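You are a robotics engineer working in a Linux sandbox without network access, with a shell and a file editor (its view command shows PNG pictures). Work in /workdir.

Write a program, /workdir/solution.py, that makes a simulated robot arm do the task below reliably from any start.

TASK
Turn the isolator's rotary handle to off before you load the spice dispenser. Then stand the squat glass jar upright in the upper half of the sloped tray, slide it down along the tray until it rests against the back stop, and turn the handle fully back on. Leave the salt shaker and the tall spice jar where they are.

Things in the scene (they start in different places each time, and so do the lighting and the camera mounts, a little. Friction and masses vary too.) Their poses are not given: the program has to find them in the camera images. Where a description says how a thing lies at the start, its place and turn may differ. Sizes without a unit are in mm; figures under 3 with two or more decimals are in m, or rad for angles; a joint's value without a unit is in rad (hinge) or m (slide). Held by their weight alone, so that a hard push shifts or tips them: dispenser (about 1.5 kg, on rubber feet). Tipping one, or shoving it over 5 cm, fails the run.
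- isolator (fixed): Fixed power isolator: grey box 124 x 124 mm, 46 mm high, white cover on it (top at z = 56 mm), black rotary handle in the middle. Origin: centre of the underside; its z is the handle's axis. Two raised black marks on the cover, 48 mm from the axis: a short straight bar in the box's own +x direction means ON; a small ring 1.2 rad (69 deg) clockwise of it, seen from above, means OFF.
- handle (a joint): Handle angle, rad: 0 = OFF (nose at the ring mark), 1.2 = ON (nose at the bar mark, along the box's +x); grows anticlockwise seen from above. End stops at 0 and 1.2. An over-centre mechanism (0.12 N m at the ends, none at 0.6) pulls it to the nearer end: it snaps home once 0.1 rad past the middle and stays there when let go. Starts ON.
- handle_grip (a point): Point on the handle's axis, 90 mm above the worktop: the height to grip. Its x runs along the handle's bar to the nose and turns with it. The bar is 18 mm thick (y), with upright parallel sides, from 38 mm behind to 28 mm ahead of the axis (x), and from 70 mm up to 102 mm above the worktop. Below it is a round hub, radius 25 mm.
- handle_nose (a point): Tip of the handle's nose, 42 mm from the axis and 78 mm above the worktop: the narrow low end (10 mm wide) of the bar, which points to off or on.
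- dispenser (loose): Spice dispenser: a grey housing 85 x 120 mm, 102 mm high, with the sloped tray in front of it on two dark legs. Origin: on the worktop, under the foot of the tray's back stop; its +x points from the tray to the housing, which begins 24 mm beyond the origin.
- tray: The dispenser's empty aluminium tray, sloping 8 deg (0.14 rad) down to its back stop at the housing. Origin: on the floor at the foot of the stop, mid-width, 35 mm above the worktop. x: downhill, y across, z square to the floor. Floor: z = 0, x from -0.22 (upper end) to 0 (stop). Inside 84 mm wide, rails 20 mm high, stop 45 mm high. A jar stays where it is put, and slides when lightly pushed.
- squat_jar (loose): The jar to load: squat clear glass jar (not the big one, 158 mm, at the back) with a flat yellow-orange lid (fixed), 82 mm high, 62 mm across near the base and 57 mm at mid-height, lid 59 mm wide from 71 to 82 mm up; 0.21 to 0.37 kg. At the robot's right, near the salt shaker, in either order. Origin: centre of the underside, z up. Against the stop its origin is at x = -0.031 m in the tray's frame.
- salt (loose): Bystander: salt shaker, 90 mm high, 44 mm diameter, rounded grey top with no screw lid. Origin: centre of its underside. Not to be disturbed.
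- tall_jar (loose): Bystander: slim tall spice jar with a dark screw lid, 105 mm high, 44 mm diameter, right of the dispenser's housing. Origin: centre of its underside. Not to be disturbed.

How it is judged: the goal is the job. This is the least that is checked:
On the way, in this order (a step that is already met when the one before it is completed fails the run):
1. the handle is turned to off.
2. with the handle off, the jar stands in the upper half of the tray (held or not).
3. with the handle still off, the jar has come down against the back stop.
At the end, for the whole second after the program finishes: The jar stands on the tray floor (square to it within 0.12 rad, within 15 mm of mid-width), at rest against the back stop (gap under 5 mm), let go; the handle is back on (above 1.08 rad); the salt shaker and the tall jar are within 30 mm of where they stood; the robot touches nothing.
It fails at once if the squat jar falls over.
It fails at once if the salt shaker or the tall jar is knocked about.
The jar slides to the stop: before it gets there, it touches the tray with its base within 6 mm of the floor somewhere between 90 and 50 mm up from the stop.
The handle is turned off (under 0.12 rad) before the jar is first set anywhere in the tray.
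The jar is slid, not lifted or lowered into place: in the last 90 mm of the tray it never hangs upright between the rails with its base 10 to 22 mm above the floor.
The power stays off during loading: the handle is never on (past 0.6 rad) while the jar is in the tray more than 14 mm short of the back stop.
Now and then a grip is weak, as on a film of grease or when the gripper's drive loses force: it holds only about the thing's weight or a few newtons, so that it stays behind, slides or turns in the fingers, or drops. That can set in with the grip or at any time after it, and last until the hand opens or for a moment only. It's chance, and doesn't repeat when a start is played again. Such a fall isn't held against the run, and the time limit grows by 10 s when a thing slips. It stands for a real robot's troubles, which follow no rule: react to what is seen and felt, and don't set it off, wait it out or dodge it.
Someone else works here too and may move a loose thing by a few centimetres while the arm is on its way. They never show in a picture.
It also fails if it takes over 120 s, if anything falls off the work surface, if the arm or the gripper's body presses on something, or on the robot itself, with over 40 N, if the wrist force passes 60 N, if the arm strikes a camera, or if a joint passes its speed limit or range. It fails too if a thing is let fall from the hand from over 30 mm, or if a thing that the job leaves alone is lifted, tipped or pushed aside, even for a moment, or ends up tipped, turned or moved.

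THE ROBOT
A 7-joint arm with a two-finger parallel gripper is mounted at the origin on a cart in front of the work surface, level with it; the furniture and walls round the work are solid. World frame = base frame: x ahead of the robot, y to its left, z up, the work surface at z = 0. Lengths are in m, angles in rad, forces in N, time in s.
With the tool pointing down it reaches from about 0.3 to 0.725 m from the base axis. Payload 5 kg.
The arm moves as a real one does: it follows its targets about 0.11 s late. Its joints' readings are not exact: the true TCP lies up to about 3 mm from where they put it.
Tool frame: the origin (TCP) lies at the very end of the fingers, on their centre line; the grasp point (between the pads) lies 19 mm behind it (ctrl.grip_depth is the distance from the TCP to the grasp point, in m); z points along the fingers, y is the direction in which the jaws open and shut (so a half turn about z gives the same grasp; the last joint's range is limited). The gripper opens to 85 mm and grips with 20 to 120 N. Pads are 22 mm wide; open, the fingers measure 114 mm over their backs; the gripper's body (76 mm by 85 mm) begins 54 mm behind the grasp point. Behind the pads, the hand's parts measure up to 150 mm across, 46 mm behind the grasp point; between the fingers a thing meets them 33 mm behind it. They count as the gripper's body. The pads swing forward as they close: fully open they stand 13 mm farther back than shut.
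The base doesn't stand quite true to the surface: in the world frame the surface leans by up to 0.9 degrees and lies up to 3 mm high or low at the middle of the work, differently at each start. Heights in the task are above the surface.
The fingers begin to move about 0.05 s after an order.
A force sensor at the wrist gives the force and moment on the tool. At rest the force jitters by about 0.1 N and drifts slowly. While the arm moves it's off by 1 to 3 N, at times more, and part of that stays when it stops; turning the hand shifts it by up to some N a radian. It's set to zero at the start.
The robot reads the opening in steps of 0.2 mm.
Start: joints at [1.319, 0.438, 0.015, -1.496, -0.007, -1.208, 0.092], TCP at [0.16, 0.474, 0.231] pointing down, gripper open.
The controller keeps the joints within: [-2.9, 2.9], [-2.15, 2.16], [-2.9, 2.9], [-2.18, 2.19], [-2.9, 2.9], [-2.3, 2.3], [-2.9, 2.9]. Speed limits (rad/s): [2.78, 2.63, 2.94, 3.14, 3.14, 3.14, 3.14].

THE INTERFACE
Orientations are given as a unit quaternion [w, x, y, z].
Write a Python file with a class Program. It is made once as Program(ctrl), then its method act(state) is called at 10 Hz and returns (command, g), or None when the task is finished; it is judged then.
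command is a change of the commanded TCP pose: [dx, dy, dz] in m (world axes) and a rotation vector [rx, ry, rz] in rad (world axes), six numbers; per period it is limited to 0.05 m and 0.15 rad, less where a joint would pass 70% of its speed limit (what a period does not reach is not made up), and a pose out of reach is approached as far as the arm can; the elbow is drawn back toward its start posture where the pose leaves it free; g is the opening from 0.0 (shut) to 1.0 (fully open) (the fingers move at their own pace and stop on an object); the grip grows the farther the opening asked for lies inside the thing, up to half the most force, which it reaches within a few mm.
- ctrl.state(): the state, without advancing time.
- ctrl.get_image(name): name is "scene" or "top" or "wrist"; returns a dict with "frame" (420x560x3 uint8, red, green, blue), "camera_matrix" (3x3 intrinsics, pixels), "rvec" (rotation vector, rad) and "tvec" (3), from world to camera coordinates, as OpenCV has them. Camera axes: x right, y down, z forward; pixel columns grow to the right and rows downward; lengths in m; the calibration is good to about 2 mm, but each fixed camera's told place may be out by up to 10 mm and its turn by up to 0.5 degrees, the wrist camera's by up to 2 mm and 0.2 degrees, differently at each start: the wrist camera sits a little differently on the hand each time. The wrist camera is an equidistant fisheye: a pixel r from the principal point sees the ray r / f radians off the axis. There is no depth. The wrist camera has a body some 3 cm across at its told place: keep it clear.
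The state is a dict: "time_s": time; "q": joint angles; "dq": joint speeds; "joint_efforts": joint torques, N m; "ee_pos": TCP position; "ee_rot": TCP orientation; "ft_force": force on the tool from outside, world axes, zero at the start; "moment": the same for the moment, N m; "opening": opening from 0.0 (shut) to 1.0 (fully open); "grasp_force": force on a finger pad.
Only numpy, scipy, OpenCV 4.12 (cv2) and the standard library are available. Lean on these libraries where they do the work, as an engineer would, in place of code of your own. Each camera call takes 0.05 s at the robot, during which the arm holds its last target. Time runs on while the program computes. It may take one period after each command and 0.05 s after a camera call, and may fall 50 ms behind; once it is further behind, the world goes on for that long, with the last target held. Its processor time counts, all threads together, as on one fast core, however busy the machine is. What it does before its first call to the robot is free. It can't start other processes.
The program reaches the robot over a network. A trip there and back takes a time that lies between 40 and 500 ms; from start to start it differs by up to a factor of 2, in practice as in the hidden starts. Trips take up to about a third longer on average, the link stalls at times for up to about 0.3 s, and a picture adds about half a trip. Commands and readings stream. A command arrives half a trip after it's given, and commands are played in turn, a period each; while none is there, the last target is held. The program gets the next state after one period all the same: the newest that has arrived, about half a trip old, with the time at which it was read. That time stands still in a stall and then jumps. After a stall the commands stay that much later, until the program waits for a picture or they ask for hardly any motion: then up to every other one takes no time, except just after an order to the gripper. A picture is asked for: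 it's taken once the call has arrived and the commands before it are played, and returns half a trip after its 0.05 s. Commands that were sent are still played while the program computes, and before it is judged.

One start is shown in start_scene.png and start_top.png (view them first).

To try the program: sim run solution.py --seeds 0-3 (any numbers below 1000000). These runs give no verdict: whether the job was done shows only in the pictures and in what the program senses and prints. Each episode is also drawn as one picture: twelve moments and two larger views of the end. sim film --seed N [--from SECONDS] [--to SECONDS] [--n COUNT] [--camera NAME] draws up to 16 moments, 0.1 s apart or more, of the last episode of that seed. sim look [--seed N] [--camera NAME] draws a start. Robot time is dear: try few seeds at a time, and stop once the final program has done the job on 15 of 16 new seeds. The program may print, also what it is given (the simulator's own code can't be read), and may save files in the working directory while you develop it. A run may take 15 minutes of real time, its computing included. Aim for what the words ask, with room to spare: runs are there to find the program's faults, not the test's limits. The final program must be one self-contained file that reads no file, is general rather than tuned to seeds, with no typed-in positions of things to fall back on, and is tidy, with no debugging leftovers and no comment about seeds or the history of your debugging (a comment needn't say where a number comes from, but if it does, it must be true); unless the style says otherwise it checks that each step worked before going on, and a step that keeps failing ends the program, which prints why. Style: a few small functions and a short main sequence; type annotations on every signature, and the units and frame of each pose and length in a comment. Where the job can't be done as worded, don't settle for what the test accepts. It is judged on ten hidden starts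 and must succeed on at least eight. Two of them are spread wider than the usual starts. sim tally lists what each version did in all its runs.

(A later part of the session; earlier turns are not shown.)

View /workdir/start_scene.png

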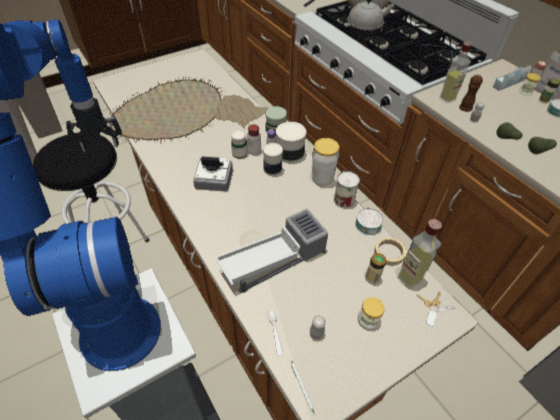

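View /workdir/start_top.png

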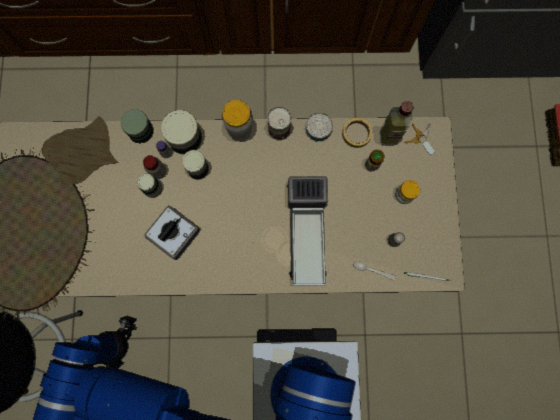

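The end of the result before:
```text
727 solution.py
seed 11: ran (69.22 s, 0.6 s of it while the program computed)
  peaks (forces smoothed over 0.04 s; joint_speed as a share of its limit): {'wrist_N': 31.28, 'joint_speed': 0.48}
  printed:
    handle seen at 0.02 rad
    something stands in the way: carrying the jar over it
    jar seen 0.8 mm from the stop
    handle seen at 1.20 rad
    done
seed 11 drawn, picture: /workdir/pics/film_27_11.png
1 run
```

```bash
cd /workdir; sim run solution.py --seeds 100-107
```

```text
seed 100: ran (67.08 s, 0.91 s of it while the program computed)
  peaks (forces smoothed over 0.04 s; joint_speed as a share of its limit): {'wrist_N': 19.28, 'joint_speed': 0.44}
  printed:
    handle seen at 0.00 rad
    jar seen 0.2 mm from the stop
    handle seen at 1.20 rad
    done
seed 101: ran (77.41 s, 0.82 s of it while the program computed)
  peaks (forces smoothed over 0.04 s; joint_speed as a share of its limit): {'wrist_N': 25.8, 'joint_speed': 0.52}
  printed:
    handle seen at 0.01 rad
    looking for the jar again
    jar seen 0.6 mm from the stop
    handle seen at 1.19 rad
    done
seed 102: ran (67.3 s, 0.97 s of it while the program computed)
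  peaks (forces smoothed over 0.04 s; joint_speed as a share of its limit): {'wrist_N': 23.96, 'joint_speed': 0.48}; upsets: ['squat_jar was moved 26 mm at 19.3 s']
  printed:
    handle seen at 0.02 rad
    jar seen -0.3 mm from the stop
    handle seen at 1.20 rad
    done
seed 103: ran (68.77 s, 0.89 s of it while the program computed)
  peaks (forces smoothed over 0.04 s; joint_speed as a share of its limit): {'wrist_N': 14.04, 'joint_speed': 0.42}; upsets: ['squat_jar was moved 18 mm at 18.6 s']
  printed:
    handle seen at 0.02 rad
    something stands in the way: carrying the jar over it
    jar seen 0.6 mm from the stop
    handle seen at 1.20 rad
    done
seed 104: ran (60.12 s, 0.62 s of it while the program computed)
  peaks (forces smoothed over 0.04 s; joint_speed as a share of its limit): {'wrist_N': 16.35, 'joint_speed': 0.38}
  printed:
    handle seen at 0.00 rad
    something stands in the way: carrying the jar over it
    jar seen 0.1 mm from the stop
    handle seen at 1.20 rad
    done
seed 105: ran (68.33 s, 0.84 s of it while the program computed)
  peaks (forces smoothed over 0.04 s; joint_speed as a share of its limit): {'wrist_N': 15.0, 'joint_speed': 0.4}; upsets: ['squat_jar was moved 29 mm at 21.0 s']
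  printed:
    handle seen at 0.00 rad
    the jar has moved
    something stands in the way: carrying the jar over it
    jar seen -0.5 mm from the stop
    handle seen at 1.20 rad
    done
seed 106: ran (68.64 s, 0.9 s of it while the program computed)
  peaks (forces smoothed over 0.04 s; joint_speed as a share of its limit): {'wrist_N': 13.59, 'joint_speed': 0.43}
  printed:
    handle seen at 0.03 rad
    jar seen 0.1 mm from the stop
    handle seen at 1.20 rad
    done
seed 107: ran (67.72 s, 0.99 s of it while the program computed)
  peaks (forces smoothed over 0.04 s; joint_speed as a share of its limit): {'wrist_N': 15.67, 'joint_speed': 0.47}
  printed:
    handle seen at 0.00 rad
    jar seen -0.2 mm from the stop
    handle seen at 1.20 rad
    done
seed 100 drawn, picture: /workdir/pics/film_35_100.png
seed 101 drawn, picture: /workdir/pics/film_35_101.png
seed 102 drawn, picture: /workdir/pics/film_35_102.png
seed 103 drawn, picture: /workdir/pics/film_35_103.png
seed 104 drawn, picture: /workdir/pics/film_35_104.png
seed 105 drawn, picture: /workdir/pics/film_35_105.png
seed 106 drawn, picture: /workdir/pics/film_35_106.png
seed 107 drawn, picture: /workdir/pics/film_35_107.png
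8 run
```

```bash
cd /workdir; cat > mo.py <<'E'
import sys,glob,cv2,numpy as np
o=[cv2.resize(cv2.imread(glob.glob(f'pics/film_*_{s}.png')[0])[675:],None,fx=.75,fy=.75,interpolation=cv2.INTER_AREA) for s in range(int(sys.argv[1]),int(sys.argv[1])+8)]
cv2.imwrite('m.png',np.vstack([np.hstack(o[i:i+2]) for i in range(0,8,2)]))
E
python3 mo.py 100; sim film --seed 101 --from 24 --to 54 --n 16 --camera wrist
```

View /workdir/m.png

View /workdir/pics/part_4_101.png

```text
picture: /workdir/pics/part_4_101.png
```

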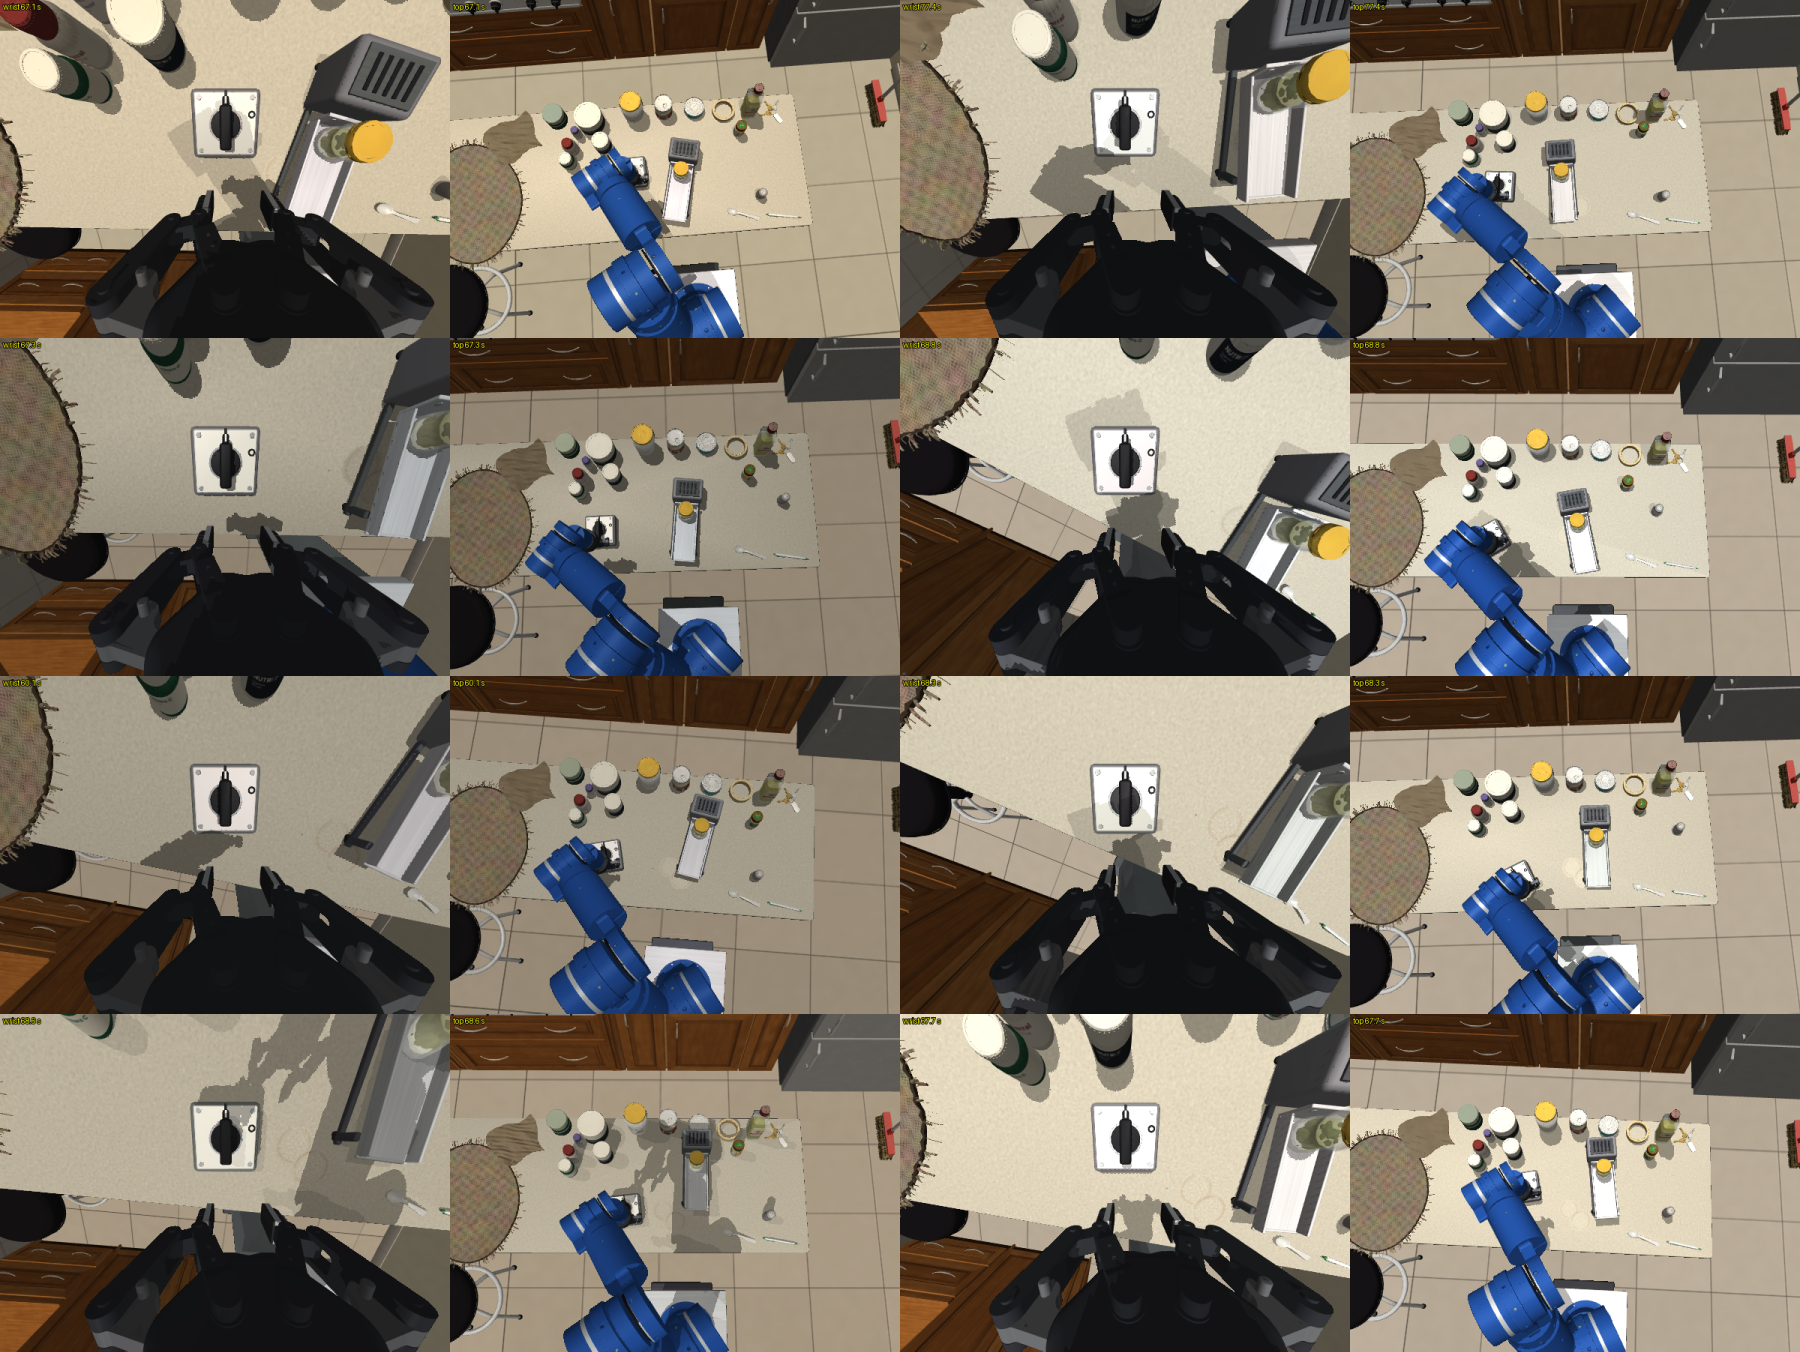

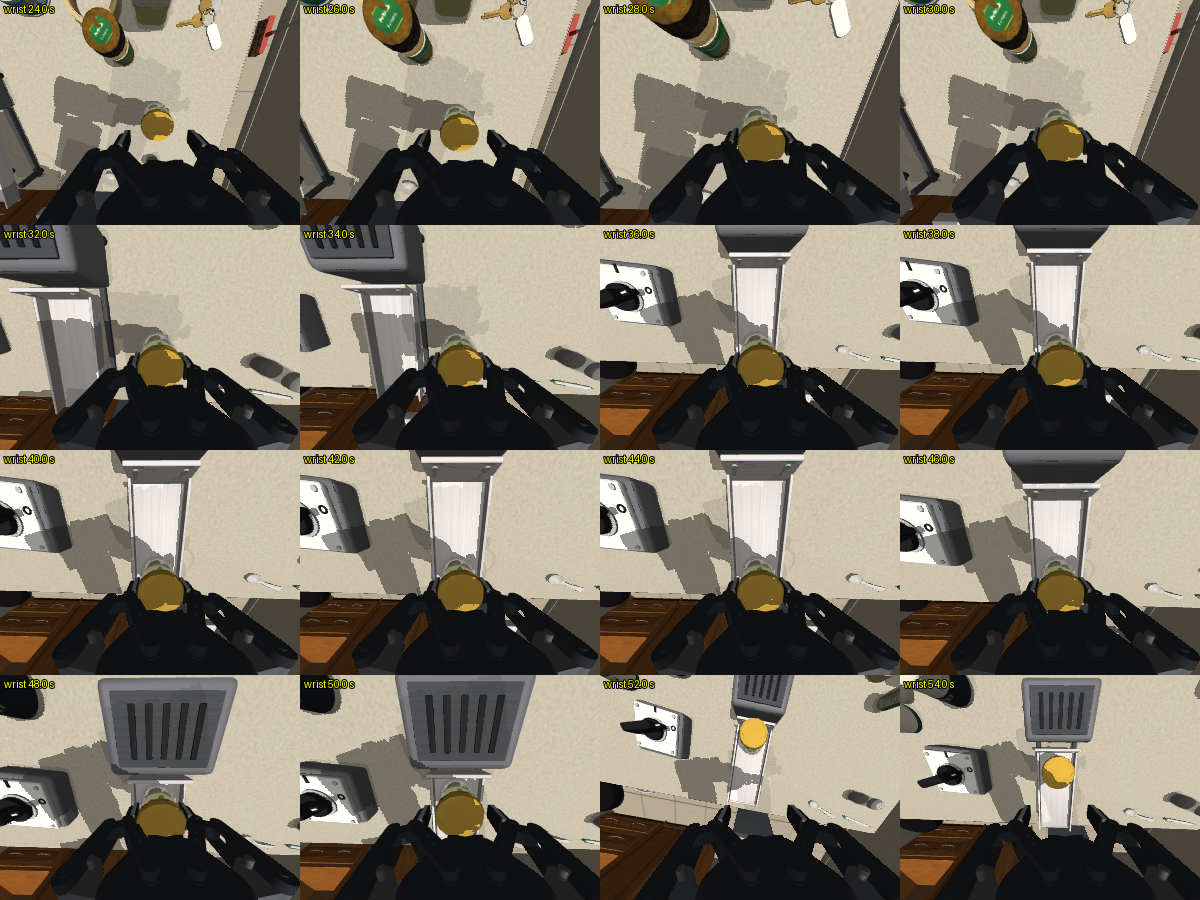

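```bash
cd /workdir; sim run solution.py --seeds 108-115; python3 mo.py 108; sim tally
```

View /workdir/m.png

```text
seed 108: ran (80.77 s, 1.27 s of it while the program computed)
  peaks (forces smoothed over 0.04 s; joint_speed as a share of its limit): {'wrist_N': 16.24, 'joint_speed': 0.4}; upsets: ['squat_jar was moved 27 mm at 18.7 s']
  printed:
    handle seen at 0.03 rad
    looking for the jar again
    jar seen 0.3 mm from the stop
    handle seen at 1.20 rad
    done
seed 109: ran (76.11 s, 1.26 s of it while the program computed)
  peaks (forces smoothed over 0.04 s; joint_speed as a share of its limit): {'wrist_N': 23.72, 'joint_speed': 0.54}
  printed:
    handle seen at 0.01 rad
    jar seen 0.8 mm from the stop
    handle seen at 1.17 rad
    done
seed 110: ran (68.18 s, 1.26 s of it while the program computed)
  peaks (forces smoothed over 0.04 s; joint_speed as a share of its limit): {'wrist_N': 13.97, 'joint_speed': 0.37}
  printed:
    handle seen at 0.04 rad
    jar seen 0.9 mm from the stop
    handle seen at 1.20 rad
    done
seed 111: ran (64.16 s, 1.21 s of it while the program computed)
  peaks (forces smoothed over 0.04 s; joint_speed as a share of its limit): {'wrist_N': 14.97, 'joint_speed': 0.4}
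  printed:
    handle seen at 0.00 rad
    something stands in the way: carrying the jar over it
    jar seen 0.1 mm from the stop
    handle seen at 1.19 rad
    done
seed 112: ran (67.66 s, 0.49 s of it while the program computed)
  peaks (forces smoothed over 0.04 s; joint_speed as a share of its limit): {'wrist_N': 20.85, 'joint_speed': 0.45}
  printed:
    handle seen at 0.02 rad
    jar seen 0.9 mm from the stop
    handle seen at 1.20 rad
    done
seed 113: ran (63.05 s, 0.9 s of it while the program computed)
  peaks (forces smoothed over 0.04 s; joint_speed as a share of its limit): {'wrist_N': 14.01, 'joint_speed': 0.53}
  printed:
    handle seen at 0.00 rad
    jar seen 0.3 mm from the stop
    handle seen at 1.20 rad
    done
seed 114: ran (71.42 s, 1.07 s of it while the program computed)
  peaks (forces smoothed over 0.04 s; joint_speed as a share of its limit): {'wrist_N': 14.23, 'joint_speed': 0.49}
  printed:
    handle seen at 0.01 rad
    jar seen -0.3 mm from the stop
    handle seen at 1.20 rad
    done
seed 115: ran (76.05 s, 0.51 s of it while the program computed)
  peaks (forces smoothed over 0.04 s; joint_speed as a share of its limit): {'wrist_N': 25.46, 'joint_speed': 0.41}
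  printed:
    handle seen at 0.00 rad
    jar seen -0.1 mm from the stop
    handle seen at 0.00 rad
    handle seen at 1.19 rad
    done
seed 108 drawn, picture: /workdir/pics/film_43_108.png
seed 109 drawn, picture: /workdir/pics/film_43_109.png
seed 110 drawn, picture: /workdir/pics/film_43_110.png
seed 111 drawn, picture: /workdir/pics/film_43_111.png
seed 112 drawn, picture: /workdir/pics/film_43_112.png
seed 113 drawn, picture: /workdir/pics/film_43_113.png
seed 114 drawn, picture: /workdir/pics/film_43_114.png
seed 115 drawn, picture: /workdir/pics/film_43_115.png
8 run
versions 1-3: 3 runs
version 4, dev.py: 3 runs, on seeds 2-4; peak wrist force 54 N, highest fall 0 mm, largest shift of a thing to be left alone 0 mm
version 5, dev.py: 4 runs, on seeds 4-7; peak wrist force 29 N, highest fall 0 mm, largest shift of a thing to be left alone 0 mm
version 6, dev.py: 2 runs, on seeds 5,7; peak wrist force 28 N, highest fall 0 mm, largest shift of a thing to be left alone 0 mm
version 7, dev.py: 3 runs, on seeds 6-8; peak wrist force 30 N, highest fall 1 mm, largest shift of a thing to be left alone 0 mm
version 8, dev.py: 4 runs, on seeds 7,9-11; peak wrist force 28 N, highest fall 0 mm, largest shift of a thing to be left alone 0 mm
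version 9, tA.py: 1 runs, on seeds 10; peak wrist force 17 N, highest fall 85 mm, largest shift of a thing to be left alone 0 mm
version 10, tB.py: 1 runs, on seeds 6; peak wrist force 15 N, highest fall 42 mm, largest shift of a thing to be left alone 0 mm
version 11, tC.py: 1 runs, on seeds 9; peak wrist force 14 N, highest fall 0 mm, largest shift of a thing to be left alone 0 mm
version 12, dev.py: 2 runs, on seeds 12-13; peak wrist force 15 N, highest fall 0 mm, largest shift of a thing to be left alone 0 mm
version 13, tB.py: 1 runs, on seeds 6; peak wrist force 15 N, highest fall 23 mm, largest shift of a thing to be left alone 0 mm
version 14, tA.py: 1 runs, on seeds 10; peak wrist force 18 N, highest fall 19 mm, largest shift of a thing to be left alone 0 mm
version 15, solution.py as it stands: 17 runs, on seeds 11,100-115; peak wrist force 31 N, highest fall 0 mm, largest shift of a thing to be left alone 0 mm
```

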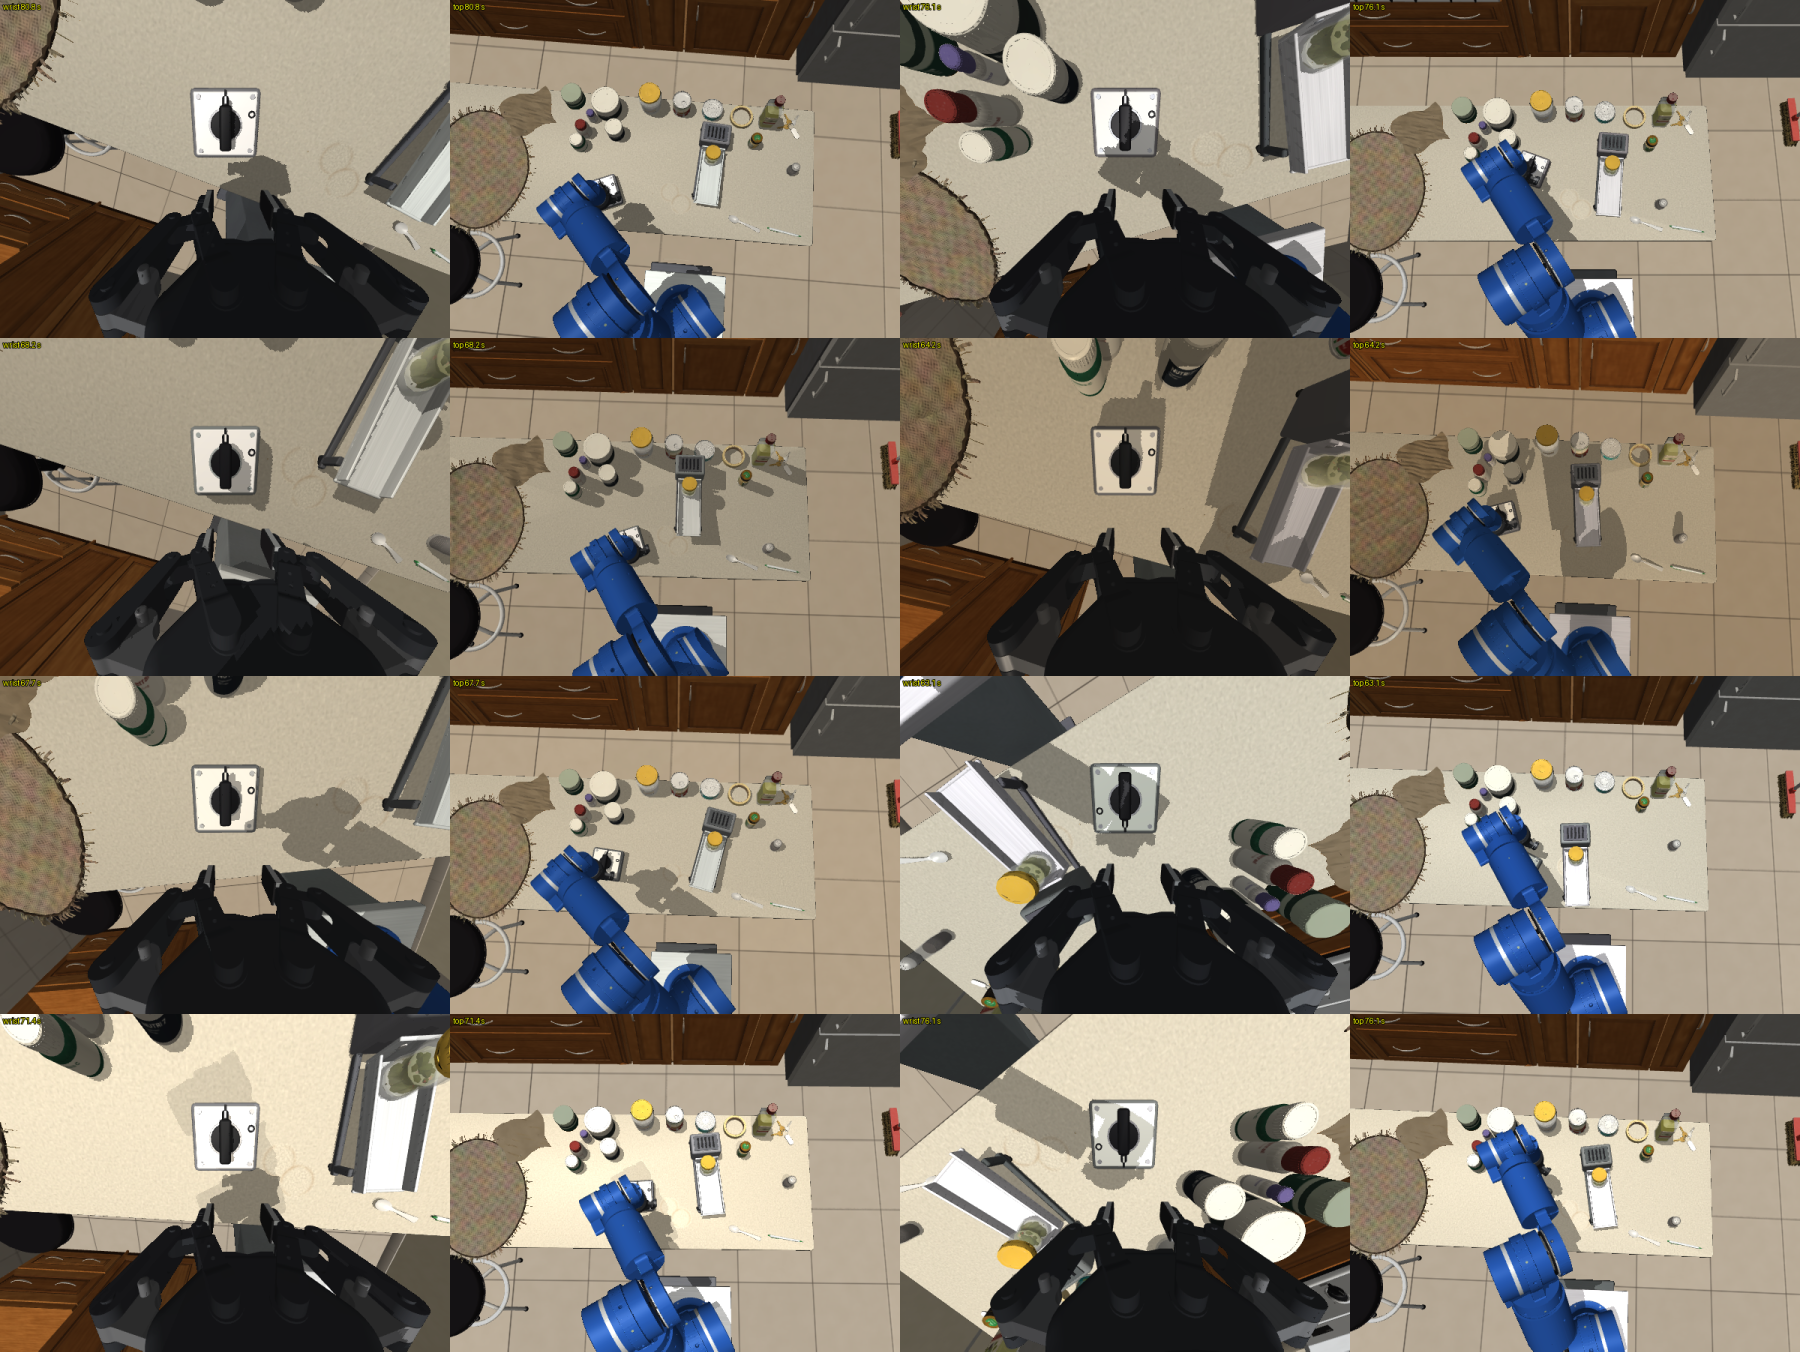

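```bash
cd /workdir; a=$(sim film --seed 108 --from 22 --to 59.5 --n 16 --camera wrist | cut -d' ' -f2); b=$(sim film --seed 115 --from 56 --to 71 --n 16 --camera wrist| cut -d' ' -f2); python3 -c "
import cv2,numpy as np
cv2.imwrite('m.png',np.vstack([cv2.imread('$a'),cv2.imread('$b')]))"
```

View /workdir/m.png

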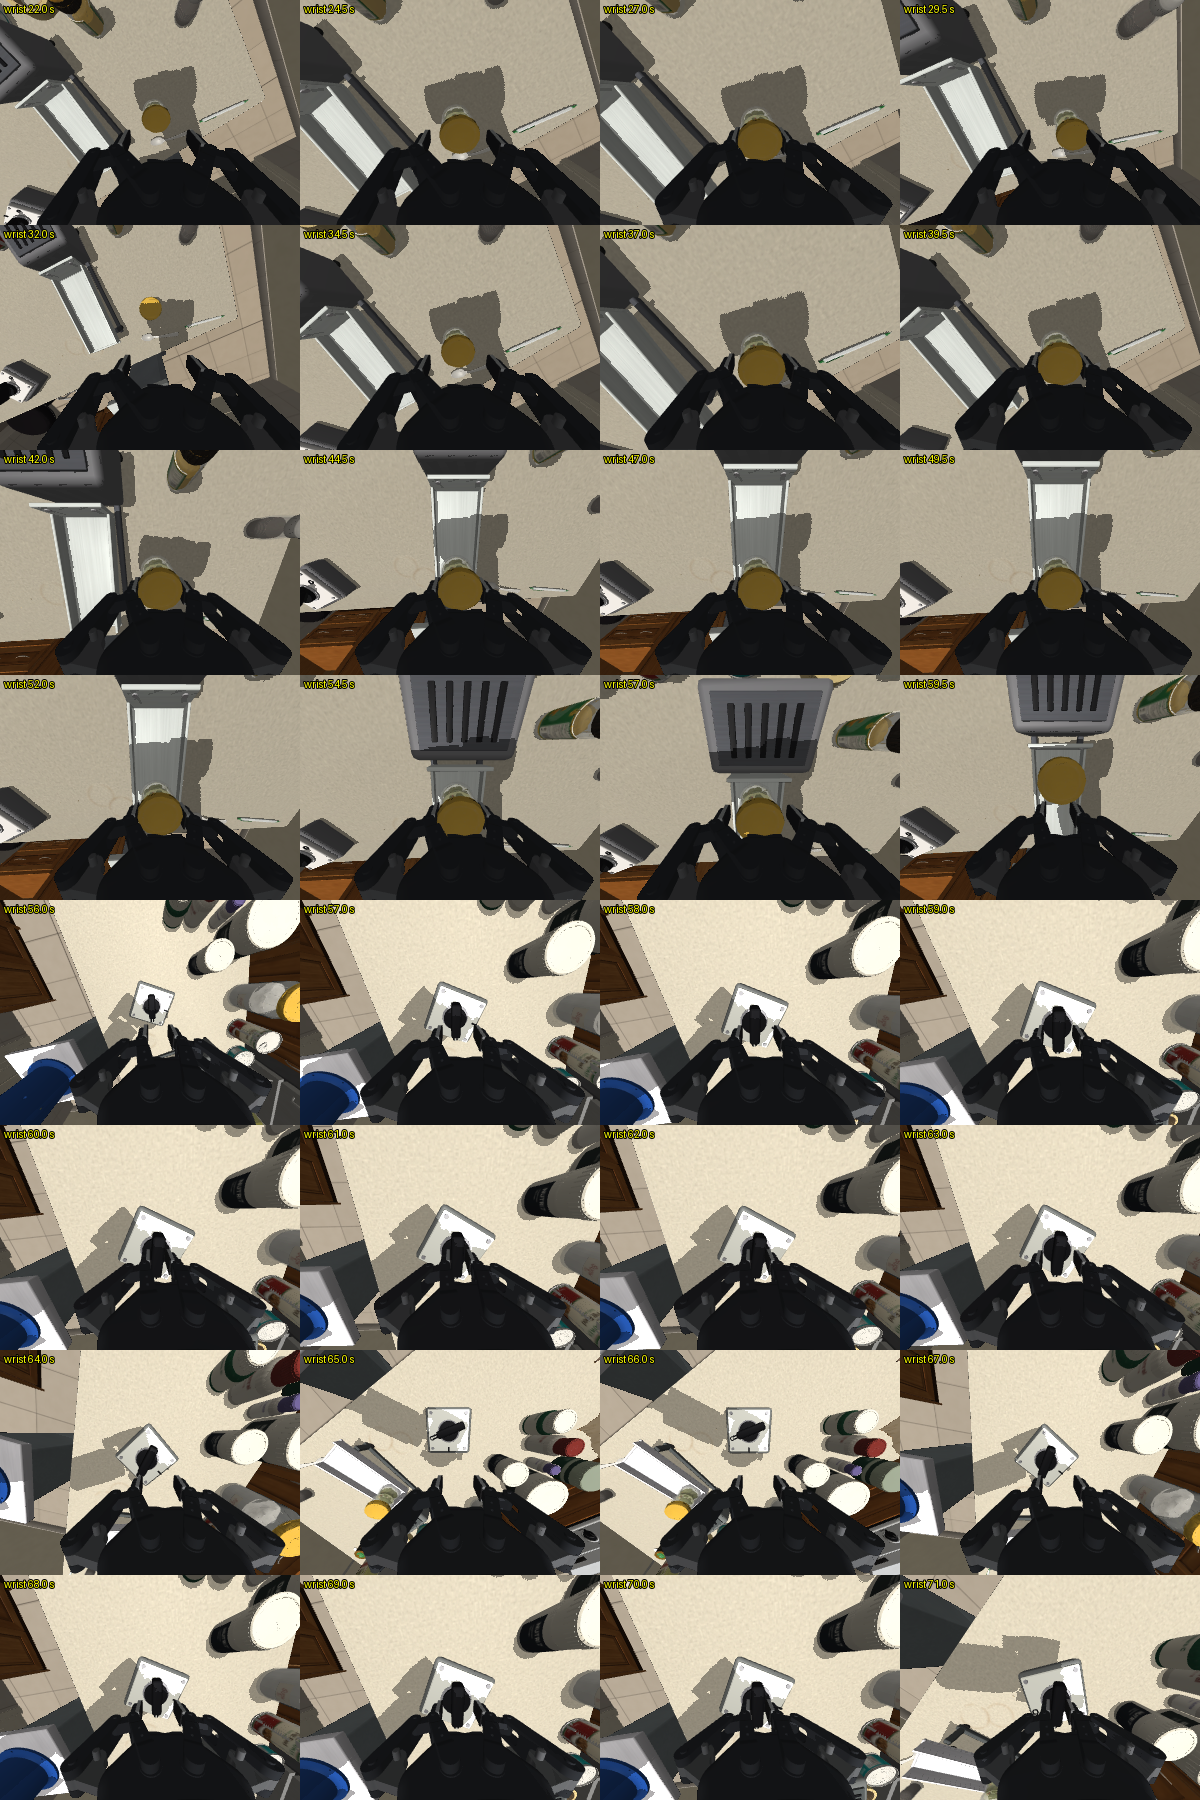

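```bash
cd /workdir; rm -rf a.py cam.py dev.py e?.py ed.py im.py lg.py mo.py ov.py probe?.py s2.py t?.py tA.txt vis.py wrap.txt m.png top.png scene.png d __pycache__; ls; grep -n -i -E "seed|debug|open\(|pickle" solution.py; sim tally | tail -1
```

```text
pics
solution.py
start_scene.png
start_top.png
version 15, solution.py as it stands: 17 runs, on seeds 11,100-115; peak wrist force 31 N, highest fall 0 mm, largest shift of a thing to be left alone 0 mm
```

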